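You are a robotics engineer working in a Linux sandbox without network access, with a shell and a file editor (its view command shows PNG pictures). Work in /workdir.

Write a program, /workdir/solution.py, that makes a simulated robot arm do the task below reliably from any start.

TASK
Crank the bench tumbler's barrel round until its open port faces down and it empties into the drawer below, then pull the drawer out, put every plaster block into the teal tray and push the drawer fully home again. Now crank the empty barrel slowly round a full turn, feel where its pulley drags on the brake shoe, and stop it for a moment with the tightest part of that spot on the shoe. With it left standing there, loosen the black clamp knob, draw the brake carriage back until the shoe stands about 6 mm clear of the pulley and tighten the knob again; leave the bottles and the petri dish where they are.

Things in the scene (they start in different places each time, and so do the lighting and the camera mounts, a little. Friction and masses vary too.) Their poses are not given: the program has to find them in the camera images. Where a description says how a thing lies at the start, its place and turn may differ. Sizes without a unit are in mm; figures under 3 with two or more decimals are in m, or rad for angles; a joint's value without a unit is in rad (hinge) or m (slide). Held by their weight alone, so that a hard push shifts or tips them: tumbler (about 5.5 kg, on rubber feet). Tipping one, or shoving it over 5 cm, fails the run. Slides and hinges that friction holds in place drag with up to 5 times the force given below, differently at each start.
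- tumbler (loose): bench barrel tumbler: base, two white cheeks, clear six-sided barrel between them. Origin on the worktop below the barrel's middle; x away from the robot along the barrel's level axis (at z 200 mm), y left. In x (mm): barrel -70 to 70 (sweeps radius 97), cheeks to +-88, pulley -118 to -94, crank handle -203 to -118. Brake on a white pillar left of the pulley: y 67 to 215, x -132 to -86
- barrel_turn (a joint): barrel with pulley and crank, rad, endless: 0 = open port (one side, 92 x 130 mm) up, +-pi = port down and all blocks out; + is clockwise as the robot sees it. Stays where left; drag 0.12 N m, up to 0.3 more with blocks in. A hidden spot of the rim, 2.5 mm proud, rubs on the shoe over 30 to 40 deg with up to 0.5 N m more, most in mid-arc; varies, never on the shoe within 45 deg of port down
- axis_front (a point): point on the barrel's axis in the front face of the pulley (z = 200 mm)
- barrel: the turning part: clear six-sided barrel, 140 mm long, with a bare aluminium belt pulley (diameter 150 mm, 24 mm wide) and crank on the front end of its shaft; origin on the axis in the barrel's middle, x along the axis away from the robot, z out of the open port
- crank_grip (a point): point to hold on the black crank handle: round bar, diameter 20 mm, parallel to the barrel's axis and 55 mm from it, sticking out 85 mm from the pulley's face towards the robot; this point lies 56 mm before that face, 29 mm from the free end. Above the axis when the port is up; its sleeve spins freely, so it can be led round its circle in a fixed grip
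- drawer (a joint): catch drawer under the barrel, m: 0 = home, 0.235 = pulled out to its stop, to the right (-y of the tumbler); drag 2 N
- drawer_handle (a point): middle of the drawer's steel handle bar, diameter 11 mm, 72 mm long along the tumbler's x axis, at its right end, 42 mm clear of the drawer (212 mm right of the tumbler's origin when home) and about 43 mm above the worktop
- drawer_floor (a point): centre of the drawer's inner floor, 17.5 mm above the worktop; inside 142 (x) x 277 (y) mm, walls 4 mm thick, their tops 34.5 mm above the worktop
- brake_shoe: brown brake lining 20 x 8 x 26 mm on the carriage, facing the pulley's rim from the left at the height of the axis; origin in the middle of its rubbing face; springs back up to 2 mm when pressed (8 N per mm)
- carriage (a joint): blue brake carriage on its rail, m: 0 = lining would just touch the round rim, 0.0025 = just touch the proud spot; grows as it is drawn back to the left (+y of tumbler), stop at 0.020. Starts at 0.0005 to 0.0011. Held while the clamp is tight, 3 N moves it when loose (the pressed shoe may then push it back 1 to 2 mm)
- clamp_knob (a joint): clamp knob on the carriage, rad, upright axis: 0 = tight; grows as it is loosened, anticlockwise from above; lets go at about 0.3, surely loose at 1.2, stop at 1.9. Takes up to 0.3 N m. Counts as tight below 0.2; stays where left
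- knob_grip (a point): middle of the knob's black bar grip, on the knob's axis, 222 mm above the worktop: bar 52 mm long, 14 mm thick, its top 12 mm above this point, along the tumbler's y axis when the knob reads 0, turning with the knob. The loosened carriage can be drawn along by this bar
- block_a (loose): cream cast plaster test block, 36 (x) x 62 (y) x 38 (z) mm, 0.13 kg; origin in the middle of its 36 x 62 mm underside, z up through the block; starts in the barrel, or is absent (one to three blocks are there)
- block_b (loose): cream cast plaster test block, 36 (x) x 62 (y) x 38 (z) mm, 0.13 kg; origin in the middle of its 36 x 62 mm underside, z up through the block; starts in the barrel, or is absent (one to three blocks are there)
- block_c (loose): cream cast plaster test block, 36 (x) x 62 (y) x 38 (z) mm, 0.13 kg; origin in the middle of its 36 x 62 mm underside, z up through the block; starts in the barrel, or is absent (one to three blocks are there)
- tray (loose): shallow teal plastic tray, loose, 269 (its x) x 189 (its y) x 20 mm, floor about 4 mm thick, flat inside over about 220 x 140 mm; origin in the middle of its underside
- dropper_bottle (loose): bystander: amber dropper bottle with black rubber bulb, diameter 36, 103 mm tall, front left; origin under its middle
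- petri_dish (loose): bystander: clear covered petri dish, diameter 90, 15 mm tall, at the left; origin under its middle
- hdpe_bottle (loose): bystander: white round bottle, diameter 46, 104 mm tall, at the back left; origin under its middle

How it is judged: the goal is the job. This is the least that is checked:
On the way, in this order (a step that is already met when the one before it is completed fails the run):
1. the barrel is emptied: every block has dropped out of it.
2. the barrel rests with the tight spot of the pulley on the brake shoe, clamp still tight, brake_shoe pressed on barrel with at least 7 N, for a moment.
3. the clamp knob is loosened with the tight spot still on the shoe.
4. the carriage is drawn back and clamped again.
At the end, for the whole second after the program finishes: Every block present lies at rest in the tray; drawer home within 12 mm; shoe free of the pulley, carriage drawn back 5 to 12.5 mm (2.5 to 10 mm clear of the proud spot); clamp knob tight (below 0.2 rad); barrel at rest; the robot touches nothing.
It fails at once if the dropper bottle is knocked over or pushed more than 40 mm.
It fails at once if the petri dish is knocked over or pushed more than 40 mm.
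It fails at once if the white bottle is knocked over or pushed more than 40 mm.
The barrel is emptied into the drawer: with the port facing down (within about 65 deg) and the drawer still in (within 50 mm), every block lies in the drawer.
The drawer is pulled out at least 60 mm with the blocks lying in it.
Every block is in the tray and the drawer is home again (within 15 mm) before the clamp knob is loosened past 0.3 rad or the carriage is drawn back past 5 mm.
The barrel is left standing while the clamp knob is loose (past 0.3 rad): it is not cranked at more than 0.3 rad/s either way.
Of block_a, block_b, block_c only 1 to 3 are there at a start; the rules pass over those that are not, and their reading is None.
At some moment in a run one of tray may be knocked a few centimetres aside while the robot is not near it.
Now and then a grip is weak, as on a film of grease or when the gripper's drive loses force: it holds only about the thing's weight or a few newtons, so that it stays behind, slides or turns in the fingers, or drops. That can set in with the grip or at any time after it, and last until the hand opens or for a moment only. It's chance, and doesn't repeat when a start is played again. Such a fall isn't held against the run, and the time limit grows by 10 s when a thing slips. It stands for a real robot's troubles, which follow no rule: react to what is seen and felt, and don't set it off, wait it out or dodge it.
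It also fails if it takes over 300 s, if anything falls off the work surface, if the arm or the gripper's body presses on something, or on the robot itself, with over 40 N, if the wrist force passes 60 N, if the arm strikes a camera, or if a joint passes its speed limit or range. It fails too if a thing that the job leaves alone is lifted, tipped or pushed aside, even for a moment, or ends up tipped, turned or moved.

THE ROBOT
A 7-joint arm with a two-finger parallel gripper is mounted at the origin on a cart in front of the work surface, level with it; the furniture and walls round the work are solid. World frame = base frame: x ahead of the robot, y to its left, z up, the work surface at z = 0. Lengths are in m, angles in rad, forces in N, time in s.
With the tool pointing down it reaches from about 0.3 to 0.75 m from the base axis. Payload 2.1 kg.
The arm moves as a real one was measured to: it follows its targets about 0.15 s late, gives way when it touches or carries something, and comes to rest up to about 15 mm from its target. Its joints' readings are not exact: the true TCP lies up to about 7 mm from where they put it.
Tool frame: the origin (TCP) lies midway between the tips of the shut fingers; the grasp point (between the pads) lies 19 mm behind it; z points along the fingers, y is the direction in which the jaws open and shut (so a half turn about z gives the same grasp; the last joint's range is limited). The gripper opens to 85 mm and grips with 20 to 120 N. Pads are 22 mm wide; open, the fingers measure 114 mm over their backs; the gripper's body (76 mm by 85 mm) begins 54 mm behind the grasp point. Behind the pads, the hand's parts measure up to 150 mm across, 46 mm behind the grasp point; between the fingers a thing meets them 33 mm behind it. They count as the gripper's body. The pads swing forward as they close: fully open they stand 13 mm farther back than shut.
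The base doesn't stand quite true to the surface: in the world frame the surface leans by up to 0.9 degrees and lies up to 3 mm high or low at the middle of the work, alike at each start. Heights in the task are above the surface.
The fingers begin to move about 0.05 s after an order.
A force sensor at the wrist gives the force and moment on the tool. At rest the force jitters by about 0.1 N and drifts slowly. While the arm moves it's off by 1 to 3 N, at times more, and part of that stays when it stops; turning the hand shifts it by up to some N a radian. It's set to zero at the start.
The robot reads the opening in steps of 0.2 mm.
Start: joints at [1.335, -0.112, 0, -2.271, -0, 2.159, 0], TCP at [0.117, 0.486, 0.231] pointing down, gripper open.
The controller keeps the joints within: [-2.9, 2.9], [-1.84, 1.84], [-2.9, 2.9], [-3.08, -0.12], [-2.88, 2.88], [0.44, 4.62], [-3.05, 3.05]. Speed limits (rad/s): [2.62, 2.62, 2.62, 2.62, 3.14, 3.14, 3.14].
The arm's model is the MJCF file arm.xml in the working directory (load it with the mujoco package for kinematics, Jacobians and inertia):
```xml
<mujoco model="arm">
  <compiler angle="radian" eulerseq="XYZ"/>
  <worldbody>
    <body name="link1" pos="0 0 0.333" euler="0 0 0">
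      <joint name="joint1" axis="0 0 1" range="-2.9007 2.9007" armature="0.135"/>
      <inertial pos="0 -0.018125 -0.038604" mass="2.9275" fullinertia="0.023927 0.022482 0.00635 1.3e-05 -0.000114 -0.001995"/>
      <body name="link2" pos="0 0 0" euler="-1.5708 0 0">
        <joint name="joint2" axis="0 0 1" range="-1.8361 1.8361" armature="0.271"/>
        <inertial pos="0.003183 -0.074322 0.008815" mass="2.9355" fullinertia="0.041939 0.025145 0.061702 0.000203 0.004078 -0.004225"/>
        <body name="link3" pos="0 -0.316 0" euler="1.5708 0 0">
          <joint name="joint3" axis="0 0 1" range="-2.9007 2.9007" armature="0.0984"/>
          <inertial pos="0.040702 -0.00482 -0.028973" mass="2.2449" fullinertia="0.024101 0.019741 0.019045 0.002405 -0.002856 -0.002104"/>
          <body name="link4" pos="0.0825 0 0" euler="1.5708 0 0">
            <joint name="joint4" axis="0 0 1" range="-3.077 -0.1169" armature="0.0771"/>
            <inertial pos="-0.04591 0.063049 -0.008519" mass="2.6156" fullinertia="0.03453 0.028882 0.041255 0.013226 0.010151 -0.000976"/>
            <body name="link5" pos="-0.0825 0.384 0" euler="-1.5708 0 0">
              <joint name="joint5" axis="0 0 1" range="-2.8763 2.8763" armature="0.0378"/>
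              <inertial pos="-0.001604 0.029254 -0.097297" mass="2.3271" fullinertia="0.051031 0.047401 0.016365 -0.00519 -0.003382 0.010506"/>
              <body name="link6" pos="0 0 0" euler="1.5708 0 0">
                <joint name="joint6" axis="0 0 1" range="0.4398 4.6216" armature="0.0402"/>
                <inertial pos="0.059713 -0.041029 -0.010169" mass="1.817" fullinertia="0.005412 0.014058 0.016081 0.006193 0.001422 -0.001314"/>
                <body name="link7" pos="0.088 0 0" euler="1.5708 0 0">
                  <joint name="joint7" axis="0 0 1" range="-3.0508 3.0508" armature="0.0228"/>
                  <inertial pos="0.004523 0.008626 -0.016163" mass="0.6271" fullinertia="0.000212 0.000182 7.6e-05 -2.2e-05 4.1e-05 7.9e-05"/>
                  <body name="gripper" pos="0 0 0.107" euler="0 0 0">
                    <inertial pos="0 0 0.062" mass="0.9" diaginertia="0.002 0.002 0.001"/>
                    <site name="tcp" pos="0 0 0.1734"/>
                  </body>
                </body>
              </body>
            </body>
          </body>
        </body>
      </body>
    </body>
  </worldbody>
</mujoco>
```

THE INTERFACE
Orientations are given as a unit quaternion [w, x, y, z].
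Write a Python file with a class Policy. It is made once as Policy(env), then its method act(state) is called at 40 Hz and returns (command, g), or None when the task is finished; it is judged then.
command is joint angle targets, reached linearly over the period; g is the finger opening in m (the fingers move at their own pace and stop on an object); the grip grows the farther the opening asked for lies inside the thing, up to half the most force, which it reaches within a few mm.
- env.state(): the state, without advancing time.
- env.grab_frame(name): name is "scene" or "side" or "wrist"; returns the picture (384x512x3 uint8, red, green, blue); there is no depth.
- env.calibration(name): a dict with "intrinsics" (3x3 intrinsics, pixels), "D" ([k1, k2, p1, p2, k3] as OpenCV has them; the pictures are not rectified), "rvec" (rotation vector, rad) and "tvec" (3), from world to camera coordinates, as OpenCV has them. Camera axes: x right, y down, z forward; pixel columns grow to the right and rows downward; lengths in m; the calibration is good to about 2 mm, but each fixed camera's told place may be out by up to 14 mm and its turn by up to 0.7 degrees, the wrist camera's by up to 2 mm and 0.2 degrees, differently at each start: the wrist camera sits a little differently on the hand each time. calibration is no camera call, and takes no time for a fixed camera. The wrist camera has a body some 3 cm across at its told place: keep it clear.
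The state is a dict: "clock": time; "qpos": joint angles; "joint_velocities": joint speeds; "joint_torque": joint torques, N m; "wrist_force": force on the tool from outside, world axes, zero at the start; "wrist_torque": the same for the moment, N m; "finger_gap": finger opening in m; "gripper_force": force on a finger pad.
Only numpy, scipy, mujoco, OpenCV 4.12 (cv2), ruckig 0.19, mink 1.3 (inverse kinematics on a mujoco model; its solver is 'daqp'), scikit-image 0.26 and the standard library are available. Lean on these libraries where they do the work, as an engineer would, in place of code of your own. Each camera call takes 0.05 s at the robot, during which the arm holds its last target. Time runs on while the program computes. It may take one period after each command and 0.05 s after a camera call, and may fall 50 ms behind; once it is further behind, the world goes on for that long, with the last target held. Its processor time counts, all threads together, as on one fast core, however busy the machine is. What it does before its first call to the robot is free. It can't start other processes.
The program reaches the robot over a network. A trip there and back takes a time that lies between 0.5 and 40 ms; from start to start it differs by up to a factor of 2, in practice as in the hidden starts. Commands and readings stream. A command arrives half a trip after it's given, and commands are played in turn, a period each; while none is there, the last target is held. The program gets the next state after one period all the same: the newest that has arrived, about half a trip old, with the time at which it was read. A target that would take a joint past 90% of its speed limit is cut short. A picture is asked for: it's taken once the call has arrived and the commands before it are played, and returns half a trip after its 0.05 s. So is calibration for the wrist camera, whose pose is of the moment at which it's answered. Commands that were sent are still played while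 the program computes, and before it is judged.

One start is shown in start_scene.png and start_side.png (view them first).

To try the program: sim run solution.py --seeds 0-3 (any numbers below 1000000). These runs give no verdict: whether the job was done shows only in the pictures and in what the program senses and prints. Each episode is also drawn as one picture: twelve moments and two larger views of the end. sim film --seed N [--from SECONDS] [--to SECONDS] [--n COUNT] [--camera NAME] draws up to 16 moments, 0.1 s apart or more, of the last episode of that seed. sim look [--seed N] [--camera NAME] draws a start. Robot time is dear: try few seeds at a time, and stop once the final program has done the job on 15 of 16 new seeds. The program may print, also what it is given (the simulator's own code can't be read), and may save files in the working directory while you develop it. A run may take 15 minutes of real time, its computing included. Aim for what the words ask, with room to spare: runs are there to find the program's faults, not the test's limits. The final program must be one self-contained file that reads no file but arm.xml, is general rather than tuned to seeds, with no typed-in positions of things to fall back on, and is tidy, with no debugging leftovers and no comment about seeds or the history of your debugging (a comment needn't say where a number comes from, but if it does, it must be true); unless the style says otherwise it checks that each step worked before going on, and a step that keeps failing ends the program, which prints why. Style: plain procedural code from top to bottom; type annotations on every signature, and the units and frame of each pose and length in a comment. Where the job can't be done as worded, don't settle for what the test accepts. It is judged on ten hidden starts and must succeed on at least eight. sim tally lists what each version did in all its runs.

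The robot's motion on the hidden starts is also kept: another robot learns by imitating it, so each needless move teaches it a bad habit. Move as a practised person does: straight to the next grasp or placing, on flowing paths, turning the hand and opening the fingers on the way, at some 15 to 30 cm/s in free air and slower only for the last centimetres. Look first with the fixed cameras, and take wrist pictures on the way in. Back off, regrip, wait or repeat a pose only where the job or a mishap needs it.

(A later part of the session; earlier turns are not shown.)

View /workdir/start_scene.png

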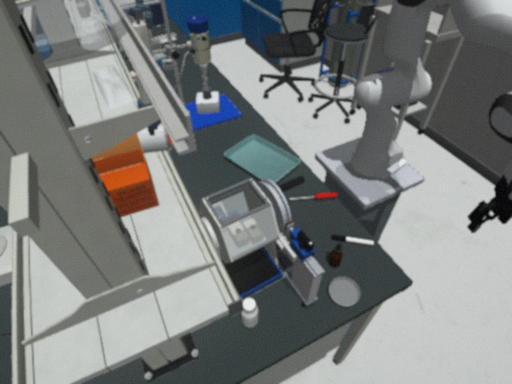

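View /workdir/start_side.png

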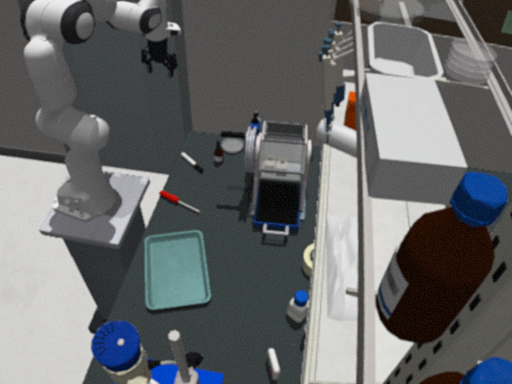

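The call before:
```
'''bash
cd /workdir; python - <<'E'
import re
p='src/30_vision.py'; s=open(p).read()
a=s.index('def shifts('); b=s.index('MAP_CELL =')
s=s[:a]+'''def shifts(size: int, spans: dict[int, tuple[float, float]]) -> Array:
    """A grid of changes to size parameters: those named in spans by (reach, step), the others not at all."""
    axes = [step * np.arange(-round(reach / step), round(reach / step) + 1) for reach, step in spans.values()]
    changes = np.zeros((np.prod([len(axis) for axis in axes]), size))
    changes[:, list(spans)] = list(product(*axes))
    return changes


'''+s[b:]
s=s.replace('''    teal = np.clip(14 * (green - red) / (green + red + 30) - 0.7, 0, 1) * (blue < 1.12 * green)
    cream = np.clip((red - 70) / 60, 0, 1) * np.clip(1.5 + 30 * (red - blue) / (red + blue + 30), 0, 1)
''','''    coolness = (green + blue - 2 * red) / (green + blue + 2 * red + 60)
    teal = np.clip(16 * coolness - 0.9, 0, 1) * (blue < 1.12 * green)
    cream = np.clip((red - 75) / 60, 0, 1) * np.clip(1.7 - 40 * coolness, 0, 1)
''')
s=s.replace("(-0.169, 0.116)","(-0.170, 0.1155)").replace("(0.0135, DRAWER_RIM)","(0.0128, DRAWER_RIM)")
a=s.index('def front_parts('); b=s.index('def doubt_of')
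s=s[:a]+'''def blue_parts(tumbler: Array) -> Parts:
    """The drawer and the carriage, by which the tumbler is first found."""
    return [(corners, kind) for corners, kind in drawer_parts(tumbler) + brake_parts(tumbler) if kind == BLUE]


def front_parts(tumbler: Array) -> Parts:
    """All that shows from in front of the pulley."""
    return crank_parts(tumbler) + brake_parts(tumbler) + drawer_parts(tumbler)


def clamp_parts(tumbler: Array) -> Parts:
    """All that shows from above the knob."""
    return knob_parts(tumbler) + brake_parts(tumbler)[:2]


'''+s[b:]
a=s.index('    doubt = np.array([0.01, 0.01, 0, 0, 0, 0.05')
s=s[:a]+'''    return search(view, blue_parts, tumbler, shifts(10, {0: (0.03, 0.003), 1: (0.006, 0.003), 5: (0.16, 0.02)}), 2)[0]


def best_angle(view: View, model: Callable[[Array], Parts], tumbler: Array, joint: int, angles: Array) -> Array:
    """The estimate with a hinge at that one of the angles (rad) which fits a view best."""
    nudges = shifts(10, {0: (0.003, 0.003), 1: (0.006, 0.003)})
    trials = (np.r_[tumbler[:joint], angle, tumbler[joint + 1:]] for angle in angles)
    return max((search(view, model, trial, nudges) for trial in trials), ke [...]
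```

View /tmp/a.png

View /tmp/b.png

```text
[ 0.5612  0.1732 -0.08  ] [ 0.4601 -0.2951  0.      0.      0.      2.9694] 0.5540540540540541 [0.068 0.    0.004] 0.06647920608520508 0.055887460708618164
[ 0.62  0.15 -0.  ] [ 0.3756 -0.269   0.      0.      0.      1.6178] 0.9571428571428572 [0.068 0.    0.004] 0.07535052299499512 0.07638120651245117
[ 0.662  0.174 -0.04 ] [ 0.3884 -0.3163  0.      0.      0.      0.0255] 0.5333333333333333 [0.068 0.    0.004] 0.07345747947692871 0.0527646541595459
[ 0.596  0.075 -0.02 ] [ 0.4156 -0.2555  0.      0.      0.      1.8805] 0.5285714285714286 [0.068 0.    0.004] 0.05675482749938965 0.05404543876647949
[ 0.602  0.174 -0.04 ] [ 0.4765 -0.3153  0.      0.      0.      2.0195] 0.6301369863013698 [0.068 0.    0.004] 0.05469107627868652 0.05346179008483887
[ 0.626  0.063 -0.02 ] [ 0.4298 -0.2908  0.      0.      0.     -0.0273] 0.5205479452054794 [-0.068  0.     0.004] 0.05588221549987793 0.06284737586975098
[0.6218 0.1582 0.08  ] [ 0.4629 -0.2446  0.      0.      0.      2.945 ] 0.9428571428571428 [0.068 0.    0.004] 0.0570833683013916 0.05228567123413086
[ 0.593  0.069 -0.   ] [ 0.413  -0.2337  0.      0.      0.      2.9296] 0.8285714285714286 [0.068 0.    0.004] 0.05746960639953613 0.06628131866455078
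(array([ 0.6197,  0.1595,  0.0053, -0.0037, -0.0015, -0.0693,  0.0198,  0.    ,  0.0008,  0.    ]), 0.7350427350427351) 0.5798437595367432
[ 0.6157  0.1514  0.0029 -0.0051 -0.0003  0.0112 -0.0643 -0.0081  0.0008  0.    ] 0.46551724137931033 0.013969182968139648
Traceback (most recent call last):
  File "/workdir/dev/t2.py", line 13, in <module>
    reg=S.to_world(p,S.box(*S.drawer_extent(p),(.0175,.0345))); t=time.time(); B=S.find_blocks(v,reg,p,tr); print(B,time.time()-t)
                                                                                 ~~~~~~~~~~~~~^^^^^^^^^^^^
  File "/workdir/solution.py", line 687, in find_blocks
    fresh = read(unexplained, 0.7 * edges + 0.3 * centres[:, None]).mean(axis=1)
            ~~~~^^^^^^^^^^^^^^^^^^^^^^^^^^^^^^^^^^^^^^^^^^^^^^^^^^^
  File "/workdir/solution.py", line 657, in read
    return cv2.remap(image, u, v, cv2.INTER_LINEAR, borderMode=cv2.BORDER_REPLICATE)
           ~~~~~~~~~^^^^^^^^^^^^^^^^^^^^^^^^^^^^^^^^^^^^^^^^^^^^^^^^^^^^^^^^^^^^^^^^
cv2.error: OpenCV(4.12.0) /io/opencv/modules/imgproc/src/imgwarp.cpp:1713: error: (-215:Assertion failed) dst.cols < SHRT_MAX && dst.rows < SHRT_MAX && src.cols < SHRT_MAX && src.rows < SHRT_MAX in function 'remap'
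```

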